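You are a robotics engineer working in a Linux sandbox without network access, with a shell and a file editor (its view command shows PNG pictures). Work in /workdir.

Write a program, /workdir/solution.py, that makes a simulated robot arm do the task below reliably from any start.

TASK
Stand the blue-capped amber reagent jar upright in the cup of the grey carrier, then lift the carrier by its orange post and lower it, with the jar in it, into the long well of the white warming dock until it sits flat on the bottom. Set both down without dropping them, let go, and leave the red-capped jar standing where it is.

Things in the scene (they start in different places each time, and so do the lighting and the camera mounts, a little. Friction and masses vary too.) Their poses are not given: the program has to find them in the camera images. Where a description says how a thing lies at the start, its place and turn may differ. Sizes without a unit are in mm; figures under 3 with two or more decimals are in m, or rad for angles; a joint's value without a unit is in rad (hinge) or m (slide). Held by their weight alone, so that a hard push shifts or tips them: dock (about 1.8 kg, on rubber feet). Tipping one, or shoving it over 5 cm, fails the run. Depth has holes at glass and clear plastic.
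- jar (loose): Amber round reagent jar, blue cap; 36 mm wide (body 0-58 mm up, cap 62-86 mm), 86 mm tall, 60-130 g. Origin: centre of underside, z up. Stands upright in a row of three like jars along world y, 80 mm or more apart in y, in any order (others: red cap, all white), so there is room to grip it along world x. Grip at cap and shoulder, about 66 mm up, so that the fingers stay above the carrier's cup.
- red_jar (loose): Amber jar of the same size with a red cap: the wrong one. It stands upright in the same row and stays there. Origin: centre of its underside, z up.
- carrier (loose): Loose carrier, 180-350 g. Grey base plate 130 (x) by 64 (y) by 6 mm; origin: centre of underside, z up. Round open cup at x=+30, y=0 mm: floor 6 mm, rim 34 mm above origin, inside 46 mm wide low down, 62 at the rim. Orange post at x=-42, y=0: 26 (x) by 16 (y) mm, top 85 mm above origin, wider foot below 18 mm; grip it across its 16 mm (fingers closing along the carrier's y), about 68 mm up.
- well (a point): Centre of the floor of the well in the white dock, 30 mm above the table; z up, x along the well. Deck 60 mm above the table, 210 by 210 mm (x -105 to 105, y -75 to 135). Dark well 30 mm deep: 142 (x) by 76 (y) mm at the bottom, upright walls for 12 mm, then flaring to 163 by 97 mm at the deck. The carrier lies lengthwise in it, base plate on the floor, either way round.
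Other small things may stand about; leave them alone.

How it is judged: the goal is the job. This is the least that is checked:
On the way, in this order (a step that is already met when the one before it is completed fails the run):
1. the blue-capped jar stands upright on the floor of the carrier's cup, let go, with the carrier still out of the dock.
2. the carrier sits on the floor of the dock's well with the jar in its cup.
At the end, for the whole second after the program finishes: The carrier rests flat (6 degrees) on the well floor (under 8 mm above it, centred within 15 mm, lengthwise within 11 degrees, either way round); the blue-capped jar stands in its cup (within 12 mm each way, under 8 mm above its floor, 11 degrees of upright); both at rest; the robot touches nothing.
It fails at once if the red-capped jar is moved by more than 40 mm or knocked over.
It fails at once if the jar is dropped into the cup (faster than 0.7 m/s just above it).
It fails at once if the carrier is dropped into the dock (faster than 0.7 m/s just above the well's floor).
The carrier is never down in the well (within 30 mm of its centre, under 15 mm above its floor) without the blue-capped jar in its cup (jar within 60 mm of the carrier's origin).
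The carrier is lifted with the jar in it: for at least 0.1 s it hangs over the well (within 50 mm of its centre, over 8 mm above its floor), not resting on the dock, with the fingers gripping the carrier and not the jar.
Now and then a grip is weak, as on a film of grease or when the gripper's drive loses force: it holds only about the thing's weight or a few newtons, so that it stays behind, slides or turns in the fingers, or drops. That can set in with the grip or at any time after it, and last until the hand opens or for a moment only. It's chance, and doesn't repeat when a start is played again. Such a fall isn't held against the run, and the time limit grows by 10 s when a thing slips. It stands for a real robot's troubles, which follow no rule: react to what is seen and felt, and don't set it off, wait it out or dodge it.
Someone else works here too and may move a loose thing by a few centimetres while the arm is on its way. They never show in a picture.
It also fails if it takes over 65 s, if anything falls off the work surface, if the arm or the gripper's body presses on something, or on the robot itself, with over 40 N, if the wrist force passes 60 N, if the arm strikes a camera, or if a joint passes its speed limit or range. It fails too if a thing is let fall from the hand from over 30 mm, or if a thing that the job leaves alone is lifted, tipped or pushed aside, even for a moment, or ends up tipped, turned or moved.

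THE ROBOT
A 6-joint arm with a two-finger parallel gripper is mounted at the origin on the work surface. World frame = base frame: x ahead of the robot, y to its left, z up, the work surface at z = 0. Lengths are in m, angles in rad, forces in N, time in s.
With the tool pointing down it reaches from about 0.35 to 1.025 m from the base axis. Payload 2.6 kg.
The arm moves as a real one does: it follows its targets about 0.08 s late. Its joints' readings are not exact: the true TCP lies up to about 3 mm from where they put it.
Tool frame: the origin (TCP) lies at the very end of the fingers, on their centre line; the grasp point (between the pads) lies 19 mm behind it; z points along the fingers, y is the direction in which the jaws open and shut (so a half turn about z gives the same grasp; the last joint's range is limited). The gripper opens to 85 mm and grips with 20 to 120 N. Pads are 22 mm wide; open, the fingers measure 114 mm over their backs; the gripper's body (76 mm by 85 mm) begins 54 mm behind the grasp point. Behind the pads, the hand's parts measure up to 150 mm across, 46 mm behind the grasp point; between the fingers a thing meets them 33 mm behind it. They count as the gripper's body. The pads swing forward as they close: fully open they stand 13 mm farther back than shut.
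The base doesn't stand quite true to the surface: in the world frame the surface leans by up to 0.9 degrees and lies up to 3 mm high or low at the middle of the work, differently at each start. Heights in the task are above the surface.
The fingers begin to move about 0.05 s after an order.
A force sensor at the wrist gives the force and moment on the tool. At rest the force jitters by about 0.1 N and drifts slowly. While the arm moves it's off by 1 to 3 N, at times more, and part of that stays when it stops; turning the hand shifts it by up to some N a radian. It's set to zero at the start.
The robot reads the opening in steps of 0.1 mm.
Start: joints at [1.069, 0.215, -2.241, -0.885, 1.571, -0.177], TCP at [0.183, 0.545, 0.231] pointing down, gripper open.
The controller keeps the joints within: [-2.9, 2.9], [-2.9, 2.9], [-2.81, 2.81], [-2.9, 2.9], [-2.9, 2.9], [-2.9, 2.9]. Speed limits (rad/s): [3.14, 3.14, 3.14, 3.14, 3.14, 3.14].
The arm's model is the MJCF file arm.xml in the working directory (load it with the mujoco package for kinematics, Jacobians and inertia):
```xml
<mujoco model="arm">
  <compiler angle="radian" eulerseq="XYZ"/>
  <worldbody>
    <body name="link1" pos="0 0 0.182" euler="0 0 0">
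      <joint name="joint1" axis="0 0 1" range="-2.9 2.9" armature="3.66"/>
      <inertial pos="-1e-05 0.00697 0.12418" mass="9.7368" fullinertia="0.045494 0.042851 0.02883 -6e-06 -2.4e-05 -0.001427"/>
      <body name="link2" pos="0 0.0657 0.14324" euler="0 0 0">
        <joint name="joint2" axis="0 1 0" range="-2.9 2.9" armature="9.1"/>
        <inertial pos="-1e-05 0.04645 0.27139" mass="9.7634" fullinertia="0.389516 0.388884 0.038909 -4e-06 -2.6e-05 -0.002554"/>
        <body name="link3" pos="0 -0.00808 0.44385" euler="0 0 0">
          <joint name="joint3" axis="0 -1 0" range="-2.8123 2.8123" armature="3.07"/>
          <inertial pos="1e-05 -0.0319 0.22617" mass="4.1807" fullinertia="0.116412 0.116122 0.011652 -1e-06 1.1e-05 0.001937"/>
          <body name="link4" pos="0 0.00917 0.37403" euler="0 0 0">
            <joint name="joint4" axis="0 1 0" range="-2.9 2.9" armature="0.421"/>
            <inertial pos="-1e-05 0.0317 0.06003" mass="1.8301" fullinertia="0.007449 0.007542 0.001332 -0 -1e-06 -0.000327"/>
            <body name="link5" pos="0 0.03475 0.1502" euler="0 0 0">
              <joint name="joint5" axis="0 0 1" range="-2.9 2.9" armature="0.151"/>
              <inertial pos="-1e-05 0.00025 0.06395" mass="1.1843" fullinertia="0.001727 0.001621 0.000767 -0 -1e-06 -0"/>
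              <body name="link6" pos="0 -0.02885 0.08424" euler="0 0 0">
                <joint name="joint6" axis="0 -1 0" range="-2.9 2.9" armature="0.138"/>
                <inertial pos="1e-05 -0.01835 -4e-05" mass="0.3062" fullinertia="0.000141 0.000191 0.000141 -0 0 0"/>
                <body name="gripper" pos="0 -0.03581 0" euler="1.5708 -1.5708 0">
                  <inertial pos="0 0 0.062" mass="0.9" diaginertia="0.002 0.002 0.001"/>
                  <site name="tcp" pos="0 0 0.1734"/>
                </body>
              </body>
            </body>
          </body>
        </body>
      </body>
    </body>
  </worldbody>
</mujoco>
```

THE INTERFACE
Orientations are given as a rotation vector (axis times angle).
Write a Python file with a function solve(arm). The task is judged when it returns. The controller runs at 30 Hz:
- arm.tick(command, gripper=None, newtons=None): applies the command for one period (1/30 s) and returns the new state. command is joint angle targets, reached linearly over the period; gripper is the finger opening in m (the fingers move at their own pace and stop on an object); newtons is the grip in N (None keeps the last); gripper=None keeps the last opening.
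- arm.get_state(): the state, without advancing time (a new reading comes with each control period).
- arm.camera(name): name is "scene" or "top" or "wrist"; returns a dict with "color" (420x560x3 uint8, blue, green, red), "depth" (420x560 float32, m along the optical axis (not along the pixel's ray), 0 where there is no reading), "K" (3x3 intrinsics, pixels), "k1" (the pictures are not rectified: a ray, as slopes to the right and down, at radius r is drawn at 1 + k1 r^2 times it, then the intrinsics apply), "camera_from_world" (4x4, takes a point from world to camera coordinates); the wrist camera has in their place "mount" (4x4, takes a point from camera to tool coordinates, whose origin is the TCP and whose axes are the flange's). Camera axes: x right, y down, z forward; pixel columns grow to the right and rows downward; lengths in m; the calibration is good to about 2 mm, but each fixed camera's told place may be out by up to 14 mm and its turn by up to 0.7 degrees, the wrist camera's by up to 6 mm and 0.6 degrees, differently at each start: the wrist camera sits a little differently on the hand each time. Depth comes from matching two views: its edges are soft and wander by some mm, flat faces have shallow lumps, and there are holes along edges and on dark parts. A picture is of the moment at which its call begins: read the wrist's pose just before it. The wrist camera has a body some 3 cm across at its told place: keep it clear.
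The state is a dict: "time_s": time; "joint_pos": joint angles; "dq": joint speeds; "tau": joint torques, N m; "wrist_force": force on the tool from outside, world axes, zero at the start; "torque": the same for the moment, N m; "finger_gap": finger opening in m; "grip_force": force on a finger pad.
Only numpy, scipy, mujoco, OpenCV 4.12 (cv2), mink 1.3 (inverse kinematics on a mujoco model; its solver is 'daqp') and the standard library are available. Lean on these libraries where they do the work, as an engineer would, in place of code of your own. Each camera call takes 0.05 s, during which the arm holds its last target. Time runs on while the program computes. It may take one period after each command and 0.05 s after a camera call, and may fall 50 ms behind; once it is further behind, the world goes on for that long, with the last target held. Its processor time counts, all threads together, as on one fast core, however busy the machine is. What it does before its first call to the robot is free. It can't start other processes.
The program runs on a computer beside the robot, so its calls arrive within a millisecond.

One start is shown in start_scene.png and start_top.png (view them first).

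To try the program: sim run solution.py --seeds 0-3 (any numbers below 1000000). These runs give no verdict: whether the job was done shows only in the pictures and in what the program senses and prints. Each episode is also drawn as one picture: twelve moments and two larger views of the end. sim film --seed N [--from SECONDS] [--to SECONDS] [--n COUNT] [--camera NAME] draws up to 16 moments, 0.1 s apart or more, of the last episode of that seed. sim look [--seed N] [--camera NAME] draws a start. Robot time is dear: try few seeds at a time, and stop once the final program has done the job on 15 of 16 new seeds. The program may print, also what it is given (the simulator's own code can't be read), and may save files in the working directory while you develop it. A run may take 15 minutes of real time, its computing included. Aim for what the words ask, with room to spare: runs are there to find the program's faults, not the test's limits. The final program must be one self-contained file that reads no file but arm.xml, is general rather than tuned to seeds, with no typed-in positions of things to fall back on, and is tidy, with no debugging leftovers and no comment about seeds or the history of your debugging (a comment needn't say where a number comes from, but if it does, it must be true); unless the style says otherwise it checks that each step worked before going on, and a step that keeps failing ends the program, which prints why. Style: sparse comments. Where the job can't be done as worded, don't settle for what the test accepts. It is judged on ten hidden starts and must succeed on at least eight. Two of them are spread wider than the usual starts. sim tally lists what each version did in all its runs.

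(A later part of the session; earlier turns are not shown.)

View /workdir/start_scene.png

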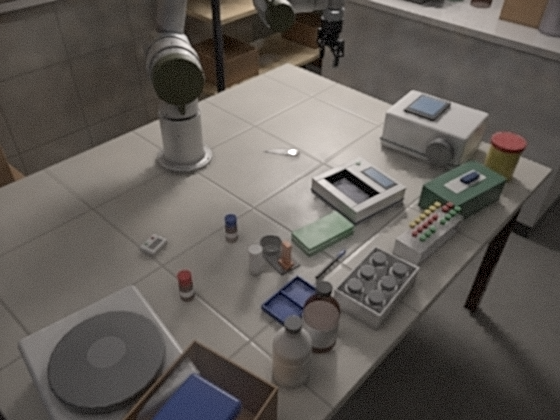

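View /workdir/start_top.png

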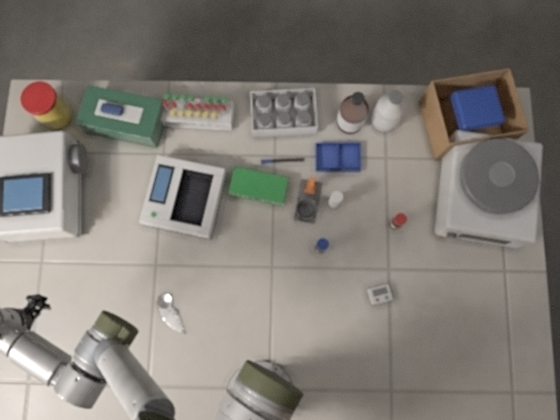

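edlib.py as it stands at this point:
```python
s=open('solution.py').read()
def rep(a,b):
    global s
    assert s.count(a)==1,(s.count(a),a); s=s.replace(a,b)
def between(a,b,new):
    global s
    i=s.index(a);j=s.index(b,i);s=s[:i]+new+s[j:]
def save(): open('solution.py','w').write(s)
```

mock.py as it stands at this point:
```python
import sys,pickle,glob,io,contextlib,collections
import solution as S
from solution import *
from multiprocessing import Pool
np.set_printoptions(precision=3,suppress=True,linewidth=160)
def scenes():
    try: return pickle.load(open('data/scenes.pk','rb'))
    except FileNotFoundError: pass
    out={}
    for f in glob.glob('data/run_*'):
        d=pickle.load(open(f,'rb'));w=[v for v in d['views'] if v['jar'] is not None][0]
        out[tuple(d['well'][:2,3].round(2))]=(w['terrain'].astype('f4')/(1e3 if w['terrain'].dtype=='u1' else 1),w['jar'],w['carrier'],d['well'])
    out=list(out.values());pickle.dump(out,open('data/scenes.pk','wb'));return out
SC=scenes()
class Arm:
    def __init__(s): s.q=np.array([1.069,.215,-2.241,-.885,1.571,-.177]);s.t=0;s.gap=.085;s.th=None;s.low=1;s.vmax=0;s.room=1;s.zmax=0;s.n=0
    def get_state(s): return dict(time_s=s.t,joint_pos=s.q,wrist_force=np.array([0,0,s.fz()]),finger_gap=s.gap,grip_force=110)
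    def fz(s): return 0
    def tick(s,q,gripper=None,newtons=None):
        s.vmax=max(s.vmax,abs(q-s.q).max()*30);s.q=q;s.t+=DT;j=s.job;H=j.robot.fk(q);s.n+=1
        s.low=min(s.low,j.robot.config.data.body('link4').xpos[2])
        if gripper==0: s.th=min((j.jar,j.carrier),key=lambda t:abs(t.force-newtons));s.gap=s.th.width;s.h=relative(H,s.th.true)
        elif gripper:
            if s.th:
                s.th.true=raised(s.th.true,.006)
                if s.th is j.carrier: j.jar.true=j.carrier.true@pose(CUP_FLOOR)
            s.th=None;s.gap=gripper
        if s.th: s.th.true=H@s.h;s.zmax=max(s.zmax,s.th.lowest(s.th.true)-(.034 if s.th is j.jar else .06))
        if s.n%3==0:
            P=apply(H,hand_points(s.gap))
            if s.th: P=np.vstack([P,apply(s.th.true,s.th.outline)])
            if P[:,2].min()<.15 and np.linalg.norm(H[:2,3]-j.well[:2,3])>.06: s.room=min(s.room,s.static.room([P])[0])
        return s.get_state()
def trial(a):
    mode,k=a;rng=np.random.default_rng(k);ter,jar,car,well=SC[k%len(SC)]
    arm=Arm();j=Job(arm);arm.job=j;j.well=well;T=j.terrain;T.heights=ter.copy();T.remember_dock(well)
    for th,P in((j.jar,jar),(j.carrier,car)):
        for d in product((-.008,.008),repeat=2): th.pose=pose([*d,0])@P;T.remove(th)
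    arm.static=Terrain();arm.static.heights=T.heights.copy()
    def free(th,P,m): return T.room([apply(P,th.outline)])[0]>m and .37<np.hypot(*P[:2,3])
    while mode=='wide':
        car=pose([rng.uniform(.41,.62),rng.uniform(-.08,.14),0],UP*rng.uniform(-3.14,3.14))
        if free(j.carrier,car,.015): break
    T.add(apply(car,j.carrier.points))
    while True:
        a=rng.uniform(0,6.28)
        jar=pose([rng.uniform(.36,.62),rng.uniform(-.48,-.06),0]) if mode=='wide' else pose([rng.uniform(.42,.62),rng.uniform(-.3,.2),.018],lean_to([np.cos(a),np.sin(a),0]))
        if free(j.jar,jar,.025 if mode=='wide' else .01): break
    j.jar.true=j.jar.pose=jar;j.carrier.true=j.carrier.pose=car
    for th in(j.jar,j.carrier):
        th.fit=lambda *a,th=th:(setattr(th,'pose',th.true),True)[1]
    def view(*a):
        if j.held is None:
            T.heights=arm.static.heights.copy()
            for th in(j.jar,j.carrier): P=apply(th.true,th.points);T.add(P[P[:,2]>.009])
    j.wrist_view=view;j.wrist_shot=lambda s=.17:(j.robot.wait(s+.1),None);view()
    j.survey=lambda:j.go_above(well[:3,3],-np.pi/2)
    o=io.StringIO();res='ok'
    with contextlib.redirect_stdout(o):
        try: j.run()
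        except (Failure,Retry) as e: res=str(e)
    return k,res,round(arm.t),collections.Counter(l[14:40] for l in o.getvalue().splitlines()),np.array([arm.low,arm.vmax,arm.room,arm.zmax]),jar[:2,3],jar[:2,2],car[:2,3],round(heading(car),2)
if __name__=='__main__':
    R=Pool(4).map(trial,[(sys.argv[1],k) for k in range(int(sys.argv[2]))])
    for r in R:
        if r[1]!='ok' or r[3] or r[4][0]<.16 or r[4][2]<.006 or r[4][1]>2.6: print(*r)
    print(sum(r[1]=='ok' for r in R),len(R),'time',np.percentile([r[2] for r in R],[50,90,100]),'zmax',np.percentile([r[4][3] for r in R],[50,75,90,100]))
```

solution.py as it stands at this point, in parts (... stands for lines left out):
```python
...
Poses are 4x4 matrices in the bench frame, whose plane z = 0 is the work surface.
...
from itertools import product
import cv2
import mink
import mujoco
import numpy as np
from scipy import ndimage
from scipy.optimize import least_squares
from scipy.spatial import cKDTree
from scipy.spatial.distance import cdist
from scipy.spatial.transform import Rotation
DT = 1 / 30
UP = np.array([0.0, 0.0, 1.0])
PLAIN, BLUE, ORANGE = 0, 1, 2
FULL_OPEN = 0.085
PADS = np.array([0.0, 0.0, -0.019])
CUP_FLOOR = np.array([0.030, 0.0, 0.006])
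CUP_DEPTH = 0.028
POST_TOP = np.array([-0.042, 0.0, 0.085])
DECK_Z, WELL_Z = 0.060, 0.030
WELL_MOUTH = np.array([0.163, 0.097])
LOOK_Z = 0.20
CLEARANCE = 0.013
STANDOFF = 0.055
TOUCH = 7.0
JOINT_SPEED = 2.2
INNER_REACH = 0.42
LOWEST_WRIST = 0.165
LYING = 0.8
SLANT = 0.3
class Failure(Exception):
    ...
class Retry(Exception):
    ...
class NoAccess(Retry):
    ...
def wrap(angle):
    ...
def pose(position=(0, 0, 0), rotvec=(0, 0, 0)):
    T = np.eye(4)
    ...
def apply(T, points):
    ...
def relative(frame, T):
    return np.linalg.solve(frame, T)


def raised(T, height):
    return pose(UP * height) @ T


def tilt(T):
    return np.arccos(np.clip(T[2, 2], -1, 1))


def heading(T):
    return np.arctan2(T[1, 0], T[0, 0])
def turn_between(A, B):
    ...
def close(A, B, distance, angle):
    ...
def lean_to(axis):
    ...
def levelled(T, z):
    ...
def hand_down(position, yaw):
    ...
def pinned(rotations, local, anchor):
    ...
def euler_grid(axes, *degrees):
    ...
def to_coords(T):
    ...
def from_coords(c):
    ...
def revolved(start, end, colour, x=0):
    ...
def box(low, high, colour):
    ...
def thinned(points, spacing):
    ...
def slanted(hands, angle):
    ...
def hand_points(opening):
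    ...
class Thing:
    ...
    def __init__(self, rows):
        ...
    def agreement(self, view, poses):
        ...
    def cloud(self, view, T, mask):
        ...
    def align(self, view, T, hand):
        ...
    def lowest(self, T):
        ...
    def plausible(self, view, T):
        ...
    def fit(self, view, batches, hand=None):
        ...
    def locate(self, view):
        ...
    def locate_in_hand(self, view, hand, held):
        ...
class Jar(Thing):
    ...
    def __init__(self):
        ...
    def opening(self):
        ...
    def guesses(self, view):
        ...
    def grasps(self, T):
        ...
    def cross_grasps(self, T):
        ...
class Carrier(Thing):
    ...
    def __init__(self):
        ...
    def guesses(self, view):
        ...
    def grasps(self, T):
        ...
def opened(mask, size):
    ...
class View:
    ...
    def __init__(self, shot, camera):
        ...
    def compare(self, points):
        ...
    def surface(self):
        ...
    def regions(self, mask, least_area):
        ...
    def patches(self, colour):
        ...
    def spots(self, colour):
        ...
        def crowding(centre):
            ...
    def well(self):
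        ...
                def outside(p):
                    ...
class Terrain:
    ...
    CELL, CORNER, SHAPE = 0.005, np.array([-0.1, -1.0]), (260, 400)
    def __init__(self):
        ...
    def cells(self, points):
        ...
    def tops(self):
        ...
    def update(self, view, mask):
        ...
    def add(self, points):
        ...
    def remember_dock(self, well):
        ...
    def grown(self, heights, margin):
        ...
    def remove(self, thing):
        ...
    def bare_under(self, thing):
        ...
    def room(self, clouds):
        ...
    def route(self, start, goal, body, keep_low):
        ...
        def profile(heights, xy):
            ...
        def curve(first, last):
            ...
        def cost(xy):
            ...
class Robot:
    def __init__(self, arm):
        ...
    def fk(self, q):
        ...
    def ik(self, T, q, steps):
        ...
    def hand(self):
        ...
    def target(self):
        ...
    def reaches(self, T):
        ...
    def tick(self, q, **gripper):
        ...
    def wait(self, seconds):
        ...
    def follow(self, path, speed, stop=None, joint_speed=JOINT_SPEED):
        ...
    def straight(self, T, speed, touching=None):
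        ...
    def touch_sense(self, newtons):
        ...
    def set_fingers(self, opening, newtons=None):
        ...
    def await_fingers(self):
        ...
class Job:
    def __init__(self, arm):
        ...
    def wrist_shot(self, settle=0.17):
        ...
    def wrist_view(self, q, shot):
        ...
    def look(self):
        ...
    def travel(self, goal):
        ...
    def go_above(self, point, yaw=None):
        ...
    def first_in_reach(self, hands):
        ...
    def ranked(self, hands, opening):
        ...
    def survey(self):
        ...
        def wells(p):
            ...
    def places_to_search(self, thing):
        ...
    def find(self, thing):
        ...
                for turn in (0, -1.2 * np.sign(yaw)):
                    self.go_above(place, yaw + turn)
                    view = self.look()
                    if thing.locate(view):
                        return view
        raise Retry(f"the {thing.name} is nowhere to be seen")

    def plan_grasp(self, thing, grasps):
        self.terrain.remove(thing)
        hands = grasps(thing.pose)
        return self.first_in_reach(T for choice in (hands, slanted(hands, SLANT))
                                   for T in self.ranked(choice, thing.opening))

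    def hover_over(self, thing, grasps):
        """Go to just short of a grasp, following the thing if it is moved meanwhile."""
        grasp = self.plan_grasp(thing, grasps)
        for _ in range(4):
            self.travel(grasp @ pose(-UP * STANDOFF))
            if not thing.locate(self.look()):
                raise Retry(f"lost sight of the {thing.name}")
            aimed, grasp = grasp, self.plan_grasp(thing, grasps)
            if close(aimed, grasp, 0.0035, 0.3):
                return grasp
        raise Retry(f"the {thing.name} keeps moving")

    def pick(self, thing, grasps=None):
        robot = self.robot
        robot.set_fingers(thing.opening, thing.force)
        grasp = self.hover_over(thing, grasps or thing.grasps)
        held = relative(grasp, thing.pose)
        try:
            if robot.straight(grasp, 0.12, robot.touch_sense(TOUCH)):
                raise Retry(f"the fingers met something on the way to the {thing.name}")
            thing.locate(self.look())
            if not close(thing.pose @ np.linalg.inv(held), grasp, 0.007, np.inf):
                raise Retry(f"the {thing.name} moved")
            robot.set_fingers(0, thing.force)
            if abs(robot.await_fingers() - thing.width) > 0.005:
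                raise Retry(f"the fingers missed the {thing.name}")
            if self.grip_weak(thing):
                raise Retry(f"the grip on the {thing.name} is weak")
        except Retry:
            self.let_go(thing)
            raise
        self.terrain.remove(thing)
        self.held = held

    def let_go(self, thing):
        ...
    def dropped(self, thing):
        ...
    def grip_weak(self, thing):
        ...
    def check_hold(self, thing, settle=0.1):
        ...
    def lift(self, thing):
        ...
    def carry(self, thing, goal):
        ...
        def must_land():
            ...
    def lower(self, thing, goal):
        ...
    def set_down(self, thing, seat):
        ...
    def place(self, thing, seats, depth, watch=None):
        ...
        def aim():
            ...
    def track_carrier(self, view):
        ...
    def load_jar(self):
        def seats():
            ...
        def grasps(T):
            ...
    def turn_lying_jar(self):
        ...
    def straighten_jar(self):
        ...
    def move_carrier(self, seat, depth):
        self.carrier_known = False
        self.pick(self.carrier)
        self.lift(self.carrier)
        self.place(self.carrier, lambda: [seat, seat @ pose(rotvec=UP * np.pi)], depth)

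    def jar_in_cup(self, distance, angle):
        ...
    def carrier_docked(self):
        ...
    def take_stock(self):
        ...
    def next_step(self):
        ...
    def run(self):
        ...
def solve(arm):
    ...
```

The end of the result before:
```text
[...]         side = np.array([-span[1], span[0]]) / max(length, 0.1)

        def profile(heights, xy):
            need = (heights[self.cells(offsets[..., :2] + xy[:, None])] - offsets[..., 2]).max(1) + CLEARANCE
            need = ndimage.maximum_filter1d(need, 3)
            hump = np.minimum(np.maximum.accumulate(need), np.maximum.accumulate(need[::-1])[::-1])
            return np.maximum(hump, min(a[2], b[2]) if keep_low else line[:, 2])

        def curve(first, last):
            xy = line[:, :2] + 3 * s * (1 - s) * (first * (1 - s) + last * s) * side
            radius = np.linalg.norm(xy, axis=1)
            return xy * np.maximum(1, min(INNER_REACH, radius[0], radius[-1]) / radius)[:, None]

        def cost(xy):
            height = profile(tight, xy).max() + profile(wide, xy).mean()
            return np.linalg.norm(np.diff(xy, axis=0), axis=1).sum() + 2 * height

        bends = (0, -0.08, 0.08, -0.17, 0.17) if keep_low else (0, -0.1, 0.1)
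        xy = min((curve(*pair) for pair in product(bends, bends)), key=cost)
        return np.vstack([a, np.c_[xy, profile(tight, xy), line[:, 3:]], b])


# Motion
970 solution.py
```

```bash
cd /workdir; export OMP_NUM_THREADS=1; cat > t6.py <<'E'
from solution import *
import pickle,glob
from multiprocessing import Pool
def f(n):
    car=Carrier();V=pickle.load(open(n,'rb'))['views'];out=[];rng=np.random.default_rng(1)
    for w,nx in zip(V,V[1:]):
        T=nx['carrier']
        if w['held'] is None or np.linalg.norm((w['hand']@w['held'])[:2,3]-apply(T,CUP_FLOOR)[:2])>.006: continue
        w['shot']['depth']=w['shot']['depth'].astype('f4');v=View(w['shot'],w['camera'])
        for k in range(6):
            a,r=rng.uniform(0,6.28),rng.uniform(.01,.04)
            car.pose=T@pose([r*np.cos(a),r*np.sin(a),0],UP*rng.uniform(-.3,.3));ok=car.locate(v)
            out.append(np.linalg.norm(apply(car.pose,CUP_FLOOR)-apply(T,CUP_FLOOR))*1e3 if ok else -1)
    return out
if __name__=='__main__':
    e=np.array(sum(Pool(4).map(f,sorted(glob.glob('data/run_*'))),[]));print(len(e),'lost',(e<0).sum(),'worst mm',np.sort(e)[-6:].round(1))
E
python t6.py
```

```text
114 lost 0 worst mm [2.3 2.3 2.3 2.3 2.3 3.7]
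```

```bash
cd /workdir; md5sum solution.py; sim run solution.py --seeds 5000-5007 | tee val1.txt
```

```text
87f0ff72e635fc82243d03fd67358f0c  solution.py
seed 5000: ran (24.37 s, 0.34 s of it while the program computed)
  peaks (forces smoothed over 0.04 s; joint_speed as a share of its limit): {'wrist_N': 11.65, 'joint_speed': 0.7}; upsets: ['jar was moved 32 mm at 5.4 s']
  printed:
    Done: the jar stands in the carrier and the carrier sits in the dock.
seed 5001: ran (25.01 s, 0.33 s of it while the program computed)
  peaks (forces smoothed over 0.04 s; joint_speed as a share of its limit): {'wrist_N': 9.98, 'joint_speed': 0.7}
  printed:
    Done: the jar stands in the carrier and the carrier sits in the dock.
seed 5002: ran (25.55 s, 0.37 s of it while the program computed)
  peaks (forces smoothed over 0.04 s; joint_speed as a share of its limit): {'wrist_N': 11.27, 'joint_speed': 0.7}; upsets: ['jar was moved 31 mm at 5.9 s']
  printed:
    Done: the jar stands in the carrier and the carrier sits in the dock.
seed 5003: ran (32.7 s, 0.53 s of it while the program computed)
  peaks (forces smoothed over 0.04 s; joint_speed as a share of its limit): {'wrist_N': 9.17, 'joint_speed': 0.7}; upsets: ['jar was moved 25 mm at 6.0 s']
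  printed:
    Trying again: the blue-capped jar was slipping.
    Done: the jar stands in the carrier and the carrier sits in the dock.
seed 5004: ran (24.08 s, 0.4 s of it while the program computed)
  peaks (forces smoothed over 0.04 s; joint_speed as a share of its limit): {'wrist_N': 10.18, 'joint_speed': 0.7}
  printed:
    Done: the jar stands in the carrier and the carrier sits in the dock.
seed 5005: ran (28.41 s, 0.41 s of it while the program computed)
  peaks (forces smoothed over 0.04 s; joint_speed as a share of its limit): {'wrist_N': 6.74, 'joint_speed': 0.7}
  printed:
    Done: the jar stands in the carrier and the carrier sits in the dock.
seed 5006: ran (26.02 s, 0.41 s of it while the program computed)
  peaks (forces smoothed over 0.04 s; joint_speed as a share of its limit): {'wrist_N': 8.61, 'joint_speed': 0.7}
  printed:
    Done: the jar stands in the carrier and the carrier sits in the dock.
seed 5007: ran (27.68 s, 0.98 s of it while the program computed)
  peaks (forces smoothed over 0.04 s; joint_speed as a share of its limit): {'wrist_N': 8.71, 'joint_speed': 0.7}
  printed:
    Done: the jar stands in the carrier and the carrier sits in the dock.
seed 5000 drawn, picture: /workdir/pics/film_37_5000.png
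seed 5001 drawn, picture: /workdir/pics/film_37_5001.png
seed 5002 drawn, picture: /workdir/pics/film_37_5002.png
seed 5003 drawn, picture: /workdir/pics/film_37_5003.png
seed 5004 drawn, picture: /workdir/pics/film_37_5004.png
seed 5005 drawn, picture: /workdir/pics/film_37_5005.png
seed 5006 drawn, picture: /workdir/pics/film_37_5006.png
seed 5007 drawn, picture: /workdir/pics/film_37_5007.png
8 run
```

```bash
cd /workdir; sim run solution.py --seeds 5008-5015 | tee val2.txt | grep -v drawn; python - <<'E'
import cv2,numpy as np,re
F=re.findall(r'picture: (\S+)',open('val1.txt').read()+open('val2.txt').read())
for name,sl in(('m0.png',np.s_[675:,:600]),('m1.png',np.s_[740:1040,640:1160])):
    o=[]
    for f in F:
        im=cv2.imread(f)[sl];im=cv2.resize(im,(440,int(440*im.shape[0]/im.shape[1])),interpolation=cv2.INTER_AREA);cv2.putText(im,f[-8:-4],(4,18),0,.6,(0,255,255),2);o.append(im)
    cv2.imwrite(name,np.vstack([np.hstack(o[i:i+4]) for i in range(0,16,4)]))
E
```

View /workdir/m0.png

View /workdir/m1.png

```text
seed 5008: ran (23.72 s, 0.4 s of it while the program computed)
  peaks (forces smoothed over 0.04 s; joint_speed as a share of its limit): {'wrist_N': 12.5, 'joint_speed': 0.7}
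  printed:
    Done: the jar stands in the carrier and the carrier sits in the dock.
seed 5009: ran (26.76 s, 0.44 s of it while the program computed)
  peaks (forces smoothed over 0.04 s; joint_speed as a share of its limit): {'wrist_N': 10.85, 'joint_speed': 0.7}; upsets: ['jar was moved 29 mm at 6.4 s']
  printed:
    Done: the jar stands in the carrier and the carrier sits in the dock.
seed 5010: ran (25.95 s, 0.43 s of it while the program computed)
  peaks (forces smoothed over 0.04 s; joint_speed as a share of its limit): {'wrist_N': 11.33, 'joint_speed': 0.7}; upsets: ['jar was moved 34 mm at 6.1 s']
  printed:
    Done: the jar stands in the carrier and the carrier sits in the dock.
seed 5011: ran (24.44 s, 0.91 s of it while the program computed)
  peaks (forces smoothed over 0.04 s; joint_speed as a share of its limit): {'wrist_N': 10.5, 'joint_speed': 0.7}
  printed:
    Done: the jar stands in the carrier and the carrier sits in the dock.
seed 5012: ran (24.62 s, 0.71 s of it while the program computed)
  peaks (forces smoothed over 0.04 s; joint_speed as a share of its limit): {'wrist_N': 12.84, 'joint_speed': 0.7}
  printed:
    Done: the jar stands in the carrier and the carrier sits in the dock.
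seed 5013: ran (31.42 s, 0.33 s of it while the program computed)
  peaks (forces smoothed over 0.04 s; joint_speed as a share of its limit): {'wrist_N': 10.35, 'joint_speed': 0.7}; upsets: ['jar was moved 25 mm at 6.4 s']
  printed:
    Trying again: the blue-capped jar slid in the fingers.
    Done: the jar stands in the carrier and the carrier sits in the dock.
seed 5014: ran (41.52 s, 0.75 s of it while the program computed)
  peaks (forces smoothed over 0.04 s; joint_speed as a share of its limit): {'wrist_N': 11.64, 'joint_speed': 0.7}
  printed:
    Trying again: the hand has no room or no reach where it is needed.
    Trying again: the hand has no room or no reach where it is needed.
    Trying again: the hand has no room or no reach where it is needed.
    Trying again: the hand has no room or no reach where it is needed.
    Gave up: the hand has no room or no reach where it is needed, five times over.
seed 5015: ran (27.07 s, 0.85 s of it while the program computed)
  peaks (forces smoothed over 0.04 s; joint_speed as a share of its limit): {'wrist_N': 10.57, 'joint_speed': 0.7}; upsets: ['jar was moved 31 mm at 6.4 s']
  printed:
    Done: the jar stands in the carrier and the carrier sits in the dock.
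8 run
```

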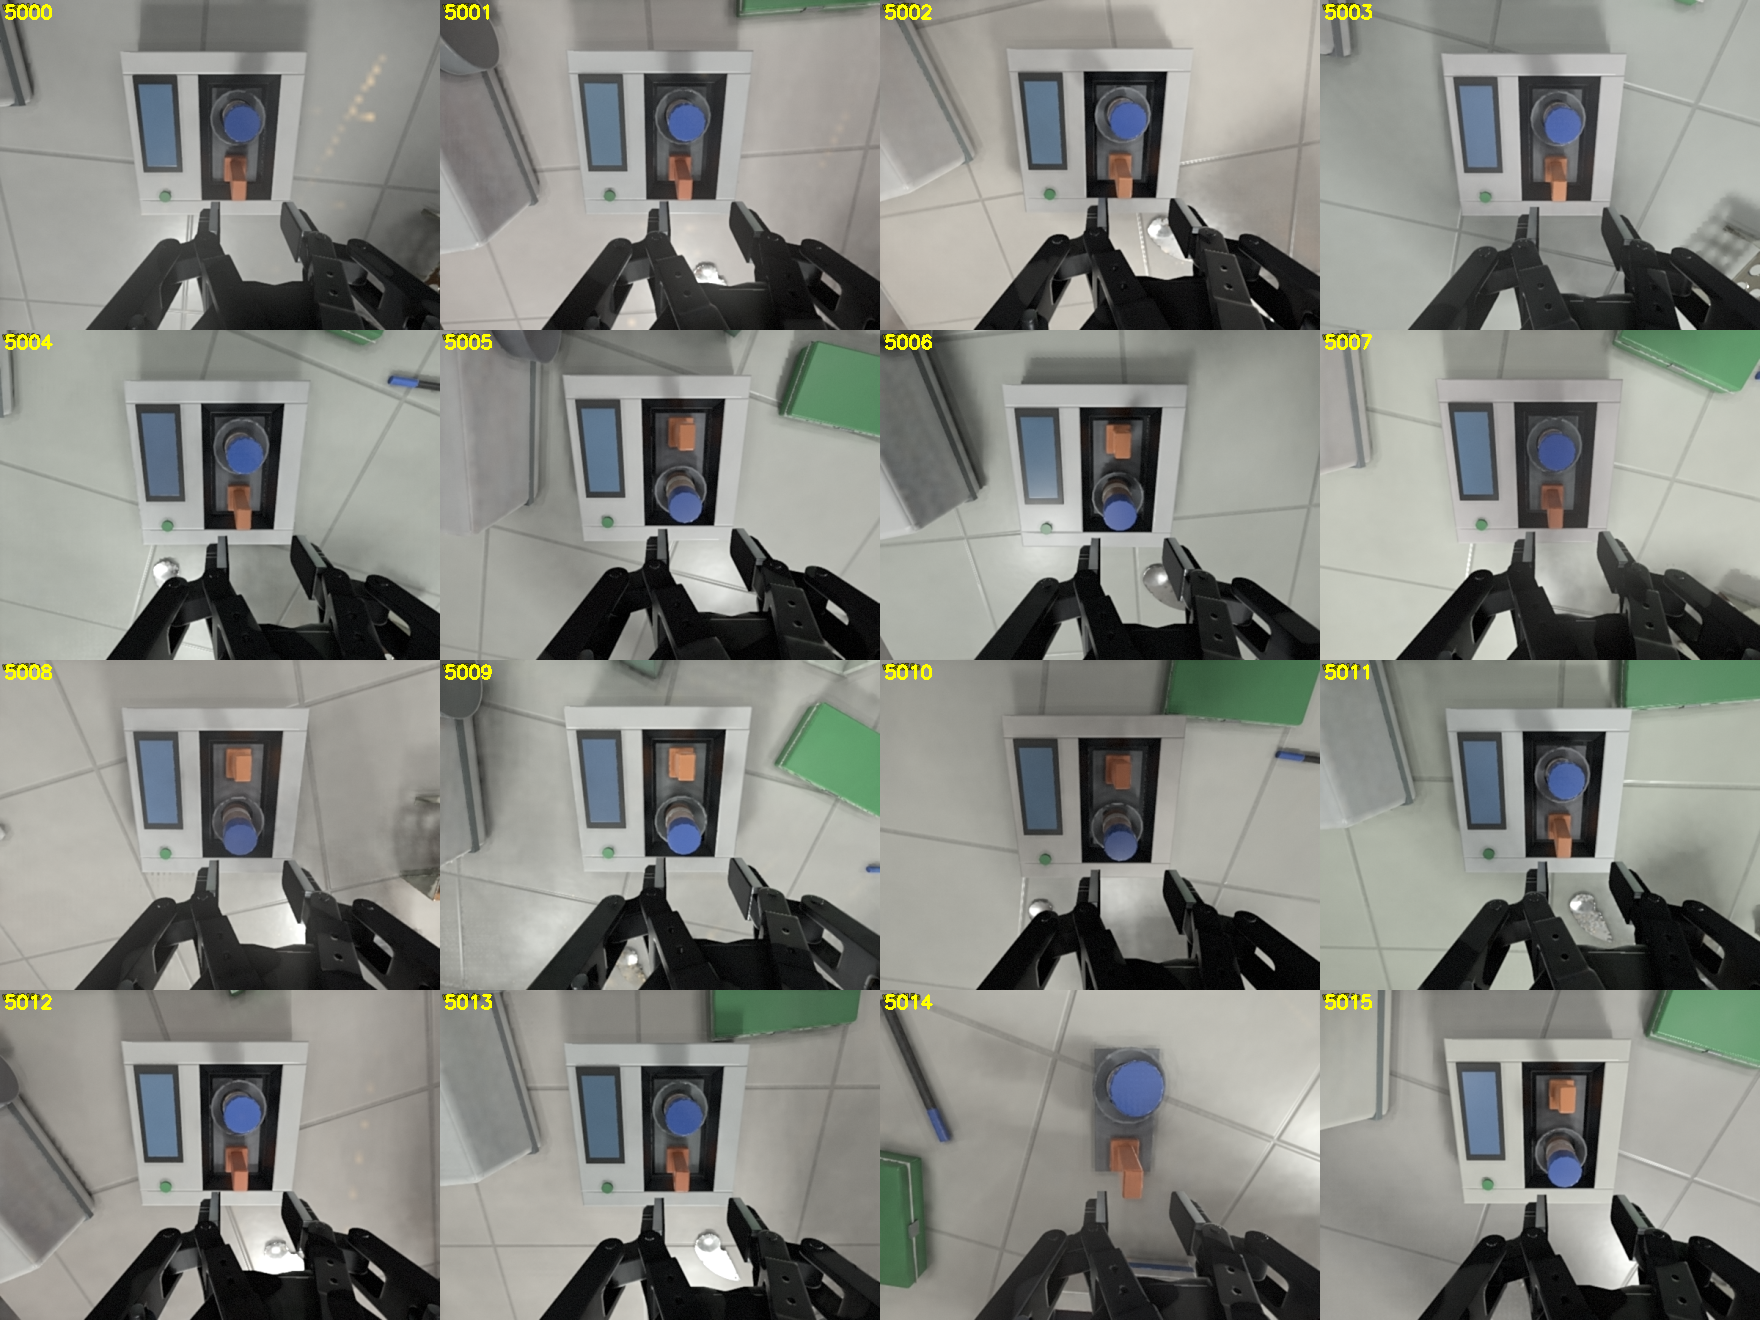

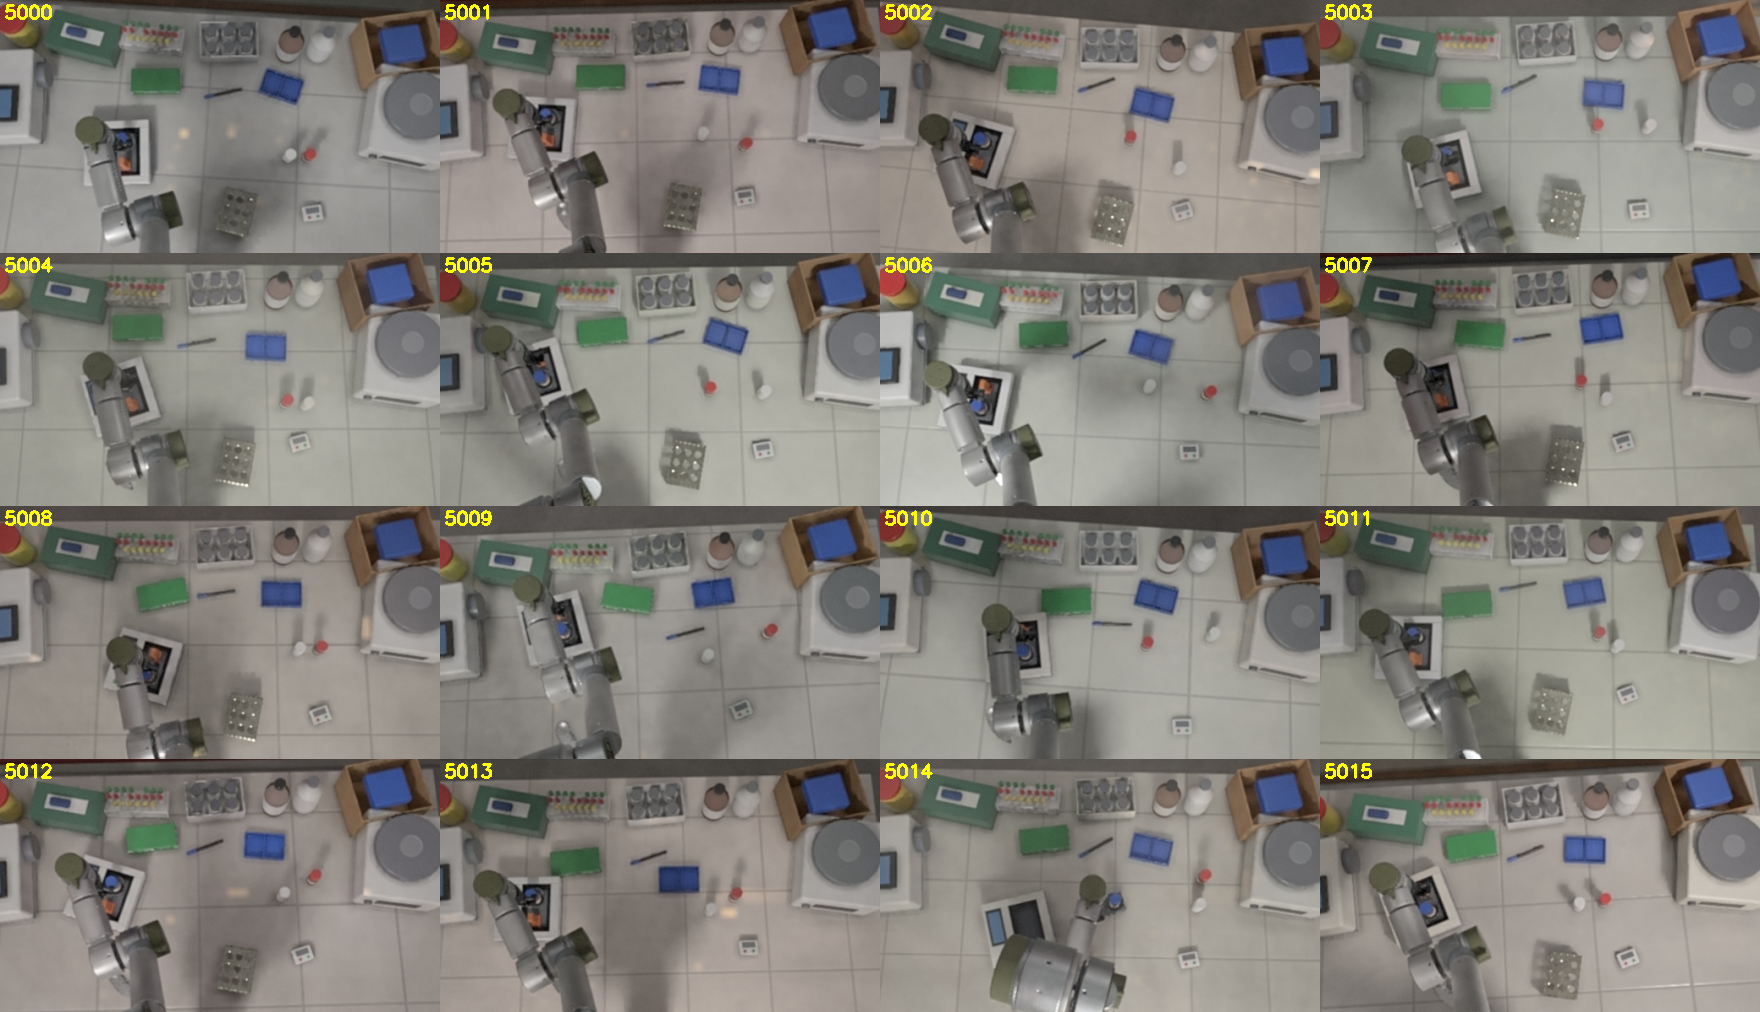

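```bash
cd /workdir; export OMP_NUM_THREADS=1; cp solution.py validated.py; python - <<'E'
m=open('mock.py').read()
m=m.replace("    arm.static=Terrain();","""    if mode=='dock':
        T.heights[T.cells(apply(well,np.array(list(product(np.arange(-.14,.14,.003),np.arange(-.17,.17,.003),[0])))))]=0
        well=j.well=pose([rng.uniform(.36,.45),rng.uniform(.17,.26),.03],UP*rng.uniform(-.45,.45))
        T.add(apply(well,np.array([(x,y,0 if abs(x)<.075 and abs(y)<.042 else .03) for x,y in product(np.arange(-.105,.105,.003),np.arange(-.075,.135,.003))])));T.remember_dock(well);mode='wide'
    arm.static=Terrain();""").replace("round(heading(car),2)","round(heading(car),2),well[:2,3],round(heading(well),2)")
open('mock.py','w').write(m)
E
echo BEFORE; python mock.py dock 100 | cut -c1-50,120- | tail -8
cat > ed11.py <<'E'
from edlib import *
between("    def plan_grasp(self","    def hover_over",'''    def plan_grasp(self, thing, grasps, seats):
        """The best grasp in reach that can also take the thing to one of the seats, if any are given."""
        def delivers(hand):
            goals = [seat @ relative(thing.pose, hand) for seat in seats]
            return not goals or any(self.robot.reaches(T) and self.robot.reaches(nearer_base(T)) for T in goals)
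        self.terrain.remove(thing)
        hands = grasps(thing.pose)
        return self.first_in_reach(T for choice in (hands, slanted(hands, SLANT))
                                   for T in self.ranked(choice, thing.opening) if delivers(T))

''')
rep("def tilt(T):","""def nearer_base(T):
    return pose(-0.02 * T[:3, 3] * [1, 1, 0]) @ T


def tilt(T):""")
rep("def hover_over(self, thing, grasps):","def hover_over(self, thing, grasps, seats):")
rep("grasp = self.plan_grasp(thing, grasps)","grasp = self.plan_grasp(thing, grasps, seats)")
rep("grasp, self.plan_grasp(thing, grasps)","grasp, self.plan_grasp(thing, grasps, seats)")
rep("def pick(self, thing, grasps=None):","def pick(self, thing, grasps=None, seats=()):")
rep("grasps or thing.grasps)","grasps or thing.grasps, seats)")
rep("        self.pick(self.carrier)\n","        seats = [seat, seat @ pose(rotvec=UP * np.pi)]\n        self.pick(self.carrier, seats=seats)\n")
rep("lambda: [seat, seat @ pose(rotvec=UP * np.pi)], depth","lambda: seats, depth")
save()
E
python ed11.py; echo AFTER; python mock.py dock 100 | tail -8; python mock.py wide 120 | tail -1; python mock.py lying 40 | tail -1; diff validated.py solution.py
```

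```text
BEFORE
3 the hand has no room or no reach where it is nee.281 2.2   0.025 0.013] [ 0.402 -0.171] [0. 0.] [ 0.532 -0.059] -0.42 [0.368 0.191] 0.27
23 ok 23 Counter() [0.285 2.2   0.005 0.015] [ 0.5
36 the hand has no room or no reach where it is ne0.281 2.2   0.014 0.013] [ 0.588 -0.377] [0. 0.] [0.495 0.07 ] 0.07 [0.376 0.206] 0.35
71 the hand has no room or no reach where it is ne0.281 2.2   0.023 0.013] [ 0.412 -0.231] [0. 0.] [ 0.543 -0.035] -2.85 [0.383 0.217] 0.23
81 the hand has no room or no reach where it is ne0.281 2.2   0.014 0.013] [ 0.412 -0.311] [0. 0.] [0.538 0.018] 0.02 [0.399 0.189] 0.37
83 the hand has no room or no reach where it is ne0.281 2.196 0.031 0.013] [ 0.487 -0.243] [0. 0.] [ 0.475 -0.005] -1.59 [0.388 0.174] 0.12
85 the hand has no room or no reach where it is ne0.281 2.2   0.031 0.013] [ 0.435 -0.147] [0. 0.] [ 0.454 -0.012] -2.86 [0.364 0.212] -0.03
93 100 time [21. 23. 40.] zmax [0.014 0.014 0.018 
AFTER
23 ok 23 Counter() [0.285 2.2   0.005 0.015] [ 0.553 -0.472] [0. 0.] [ 0.452 -0.032] 1.36 [0.422 0.228] -0.33
100 100 time [21. 23. 24.] zmax [0.014 0.014 0.018 0.061]
120 120 time [22. 23. 24.] zmax [0.018 0.021 0.036 0.061]
37 40 time [23. 32. 70.] zmax [0.018 0.022 0.051 0.066]
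74a75,78
> def nearer_base(T):
>     return pose(-0.02 * T[:3, 3] * [1, 1, 0]) @ T
> 
> 
711c715,719
<     def plan_grasp(self, thing, grasps):
---
>     def plan_grasp(self, thing, grasps, seats):
>         """The best grasp in reach that can also take the thing to one of the seats, if any are given."""
>         def delivers(hand):
>             goals = [seat @ relative(thing.pose, hand) for seat in seats]
>             return not goals or any(self.robot.reaches(T) and self.robot.reaches(nearer_base(T)) for T in goals)
715c723
<                                    for T in self.ranked(choice, thing.opening))
---
>                                    for T in self.ranked(choice, thing.opening) if delivers(T))
717c725
<     def hover_over(self, thing, grasps):
---
>     def hover_over(self, thing, grasps, seats):
719c727
<         grasp = self.plan_grasp(thing, grasps)
---
>         grasp = self.plan_grasp(thing, grasps, seats)
724c732
<             aimed, grasp = grasp, self.plan_grasp(thing, grasps)
---
>             aimed, grasp = grasp, self.plan_grasp(thing, grasps, seats)
729c737
<     def pick(self, thing, grasps=None):
---
>     def pick(self, thing, grasps=None, seats=()):
732c740
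<         grasp = self.hover_over(thing, grasps or thing.grasps)
---
>         grasp = self.hover_over(thing, grasps or thing.grasps, seats)
907c915,916
<         self.pick(self.carrier)
---
>         seats = [seat, seat @ pose(rotvec=UP * np.pi)]
>         self.pick(self.carrier, seats=seats)
909c918
<         self.place(self.carrier, lambda: [seat, seat @ pose(rotvec=UP * np.pi)], depth)
---
>         self.place(self.carrier, lambda: seats, depth)
```

```bash
cd /workdir; export OMP_NUM_THREADS=1; cat > t7.py <<'E'
import sys,importlib,hashlib
sys.modules['solution']=importlib.import_module(sys.argv[1])
import mock
from multiprocessing import Pool
tick=mock.Arm.tick
def f(k):
    h=hashlib.md5()
    def t(s,q,**kw): h.update(q.tobytes()+repr(kw).encode());return tick(s,q,**kw)
    mock.Arm.tick=t;mock.trial(('wide',k));return h.hexdigest()
if __name__=='__main__': print('\n'.join(Pool(4).map(f,range(80))))
E
python t7.py validated > a.txt; python t7.py solution > b.txt; paste a.txt b.txt | awk '{n+=($1==$2)} END{print n" of "NR" identical"}'; sim tally; mkdir -p dev; mv $(ls *.py *.txt m*.png | grep -v '^solution.py$') dev/; rm -rf data __pycache__; python -c "import ast;ast.parse(open('solution.py').read())"; awk 'length>120' solution.py; grep -n "open(\|seed\|pickle" solution.py; ls
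```

```text
80 of 80 identical
versions 1-3: 6 runs
version 4, dev.py: 4 runs, on seeds 1-4; peak wrist force 15 N, highest fall 0 mm, largest shift of a thing to be left alone 0 mm
version 5, exp.py: 1 runs, on seeds 1; peak wrist force 15 N, highest fall 0 mm, largest shift of a thing to be left alone 0 mm
version 6, dev_jar.py: 3 runs, on seeds 5-7; peak wrist force 5 N, highest fall 0 mm, largest shift of a thing to be left alone 1 mm
version 7, dev_jar.py: 3 runs, on seeds 5-7; peak wrist force 11 N, highest fall 0 mm, largest shift of a thing to be left alone 0 mm
version 8, dev_jar.py: 3 runs, on seeds 5-7; peak wrist force 14 N, highest fall 1 mm, largest shift of a thing to be left alone 1 mm
version 9, dev_s8.py: 1 runs, on seeds 8; peak wrist force 11 N, highest fall 10 mm, largest shift of a thing to be left alone 0 mm
version 10, dev_s9.py: 1 runs, on seeds 9; peak wrist force 17 N, highest fall 10 mm, largest shift of a thing to be left alone 0 mm
version 11, dev_s10.py: 1 runs, on seeds 10; peak wrist force 11 N, highest fall 19 mm, largest shift of a thing to be left alone 0 mm
version 12, dev_s11.py: 1 runs, on seeds 11; peak wrist force 21 N, highest fall 8 mm, largest shift of a thing to be left alone 0 mm
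version 13, dev_s9.py: 1 runs, on seeds 9; peak wrist force 9 N, highest fall 10 mm, largest shift of a thing to be left alone 0 mm
version 14, dev.py: 4 runs, on seeds 200,208,211,214; peak wrist force 12 N, highest fall 1 mm, largest shift of a thing to be left alone 0 mm
version 15, solution.py: 16 runs, on seeds 5000-5015; peak wrist force 13 N, highest fall 1 mm, largest shift of a thing to be left alone 0 mm
The program as it stands hasn't run.
arm.xml
dev
pics
solution.py
start_scene.png
start_top.png
```

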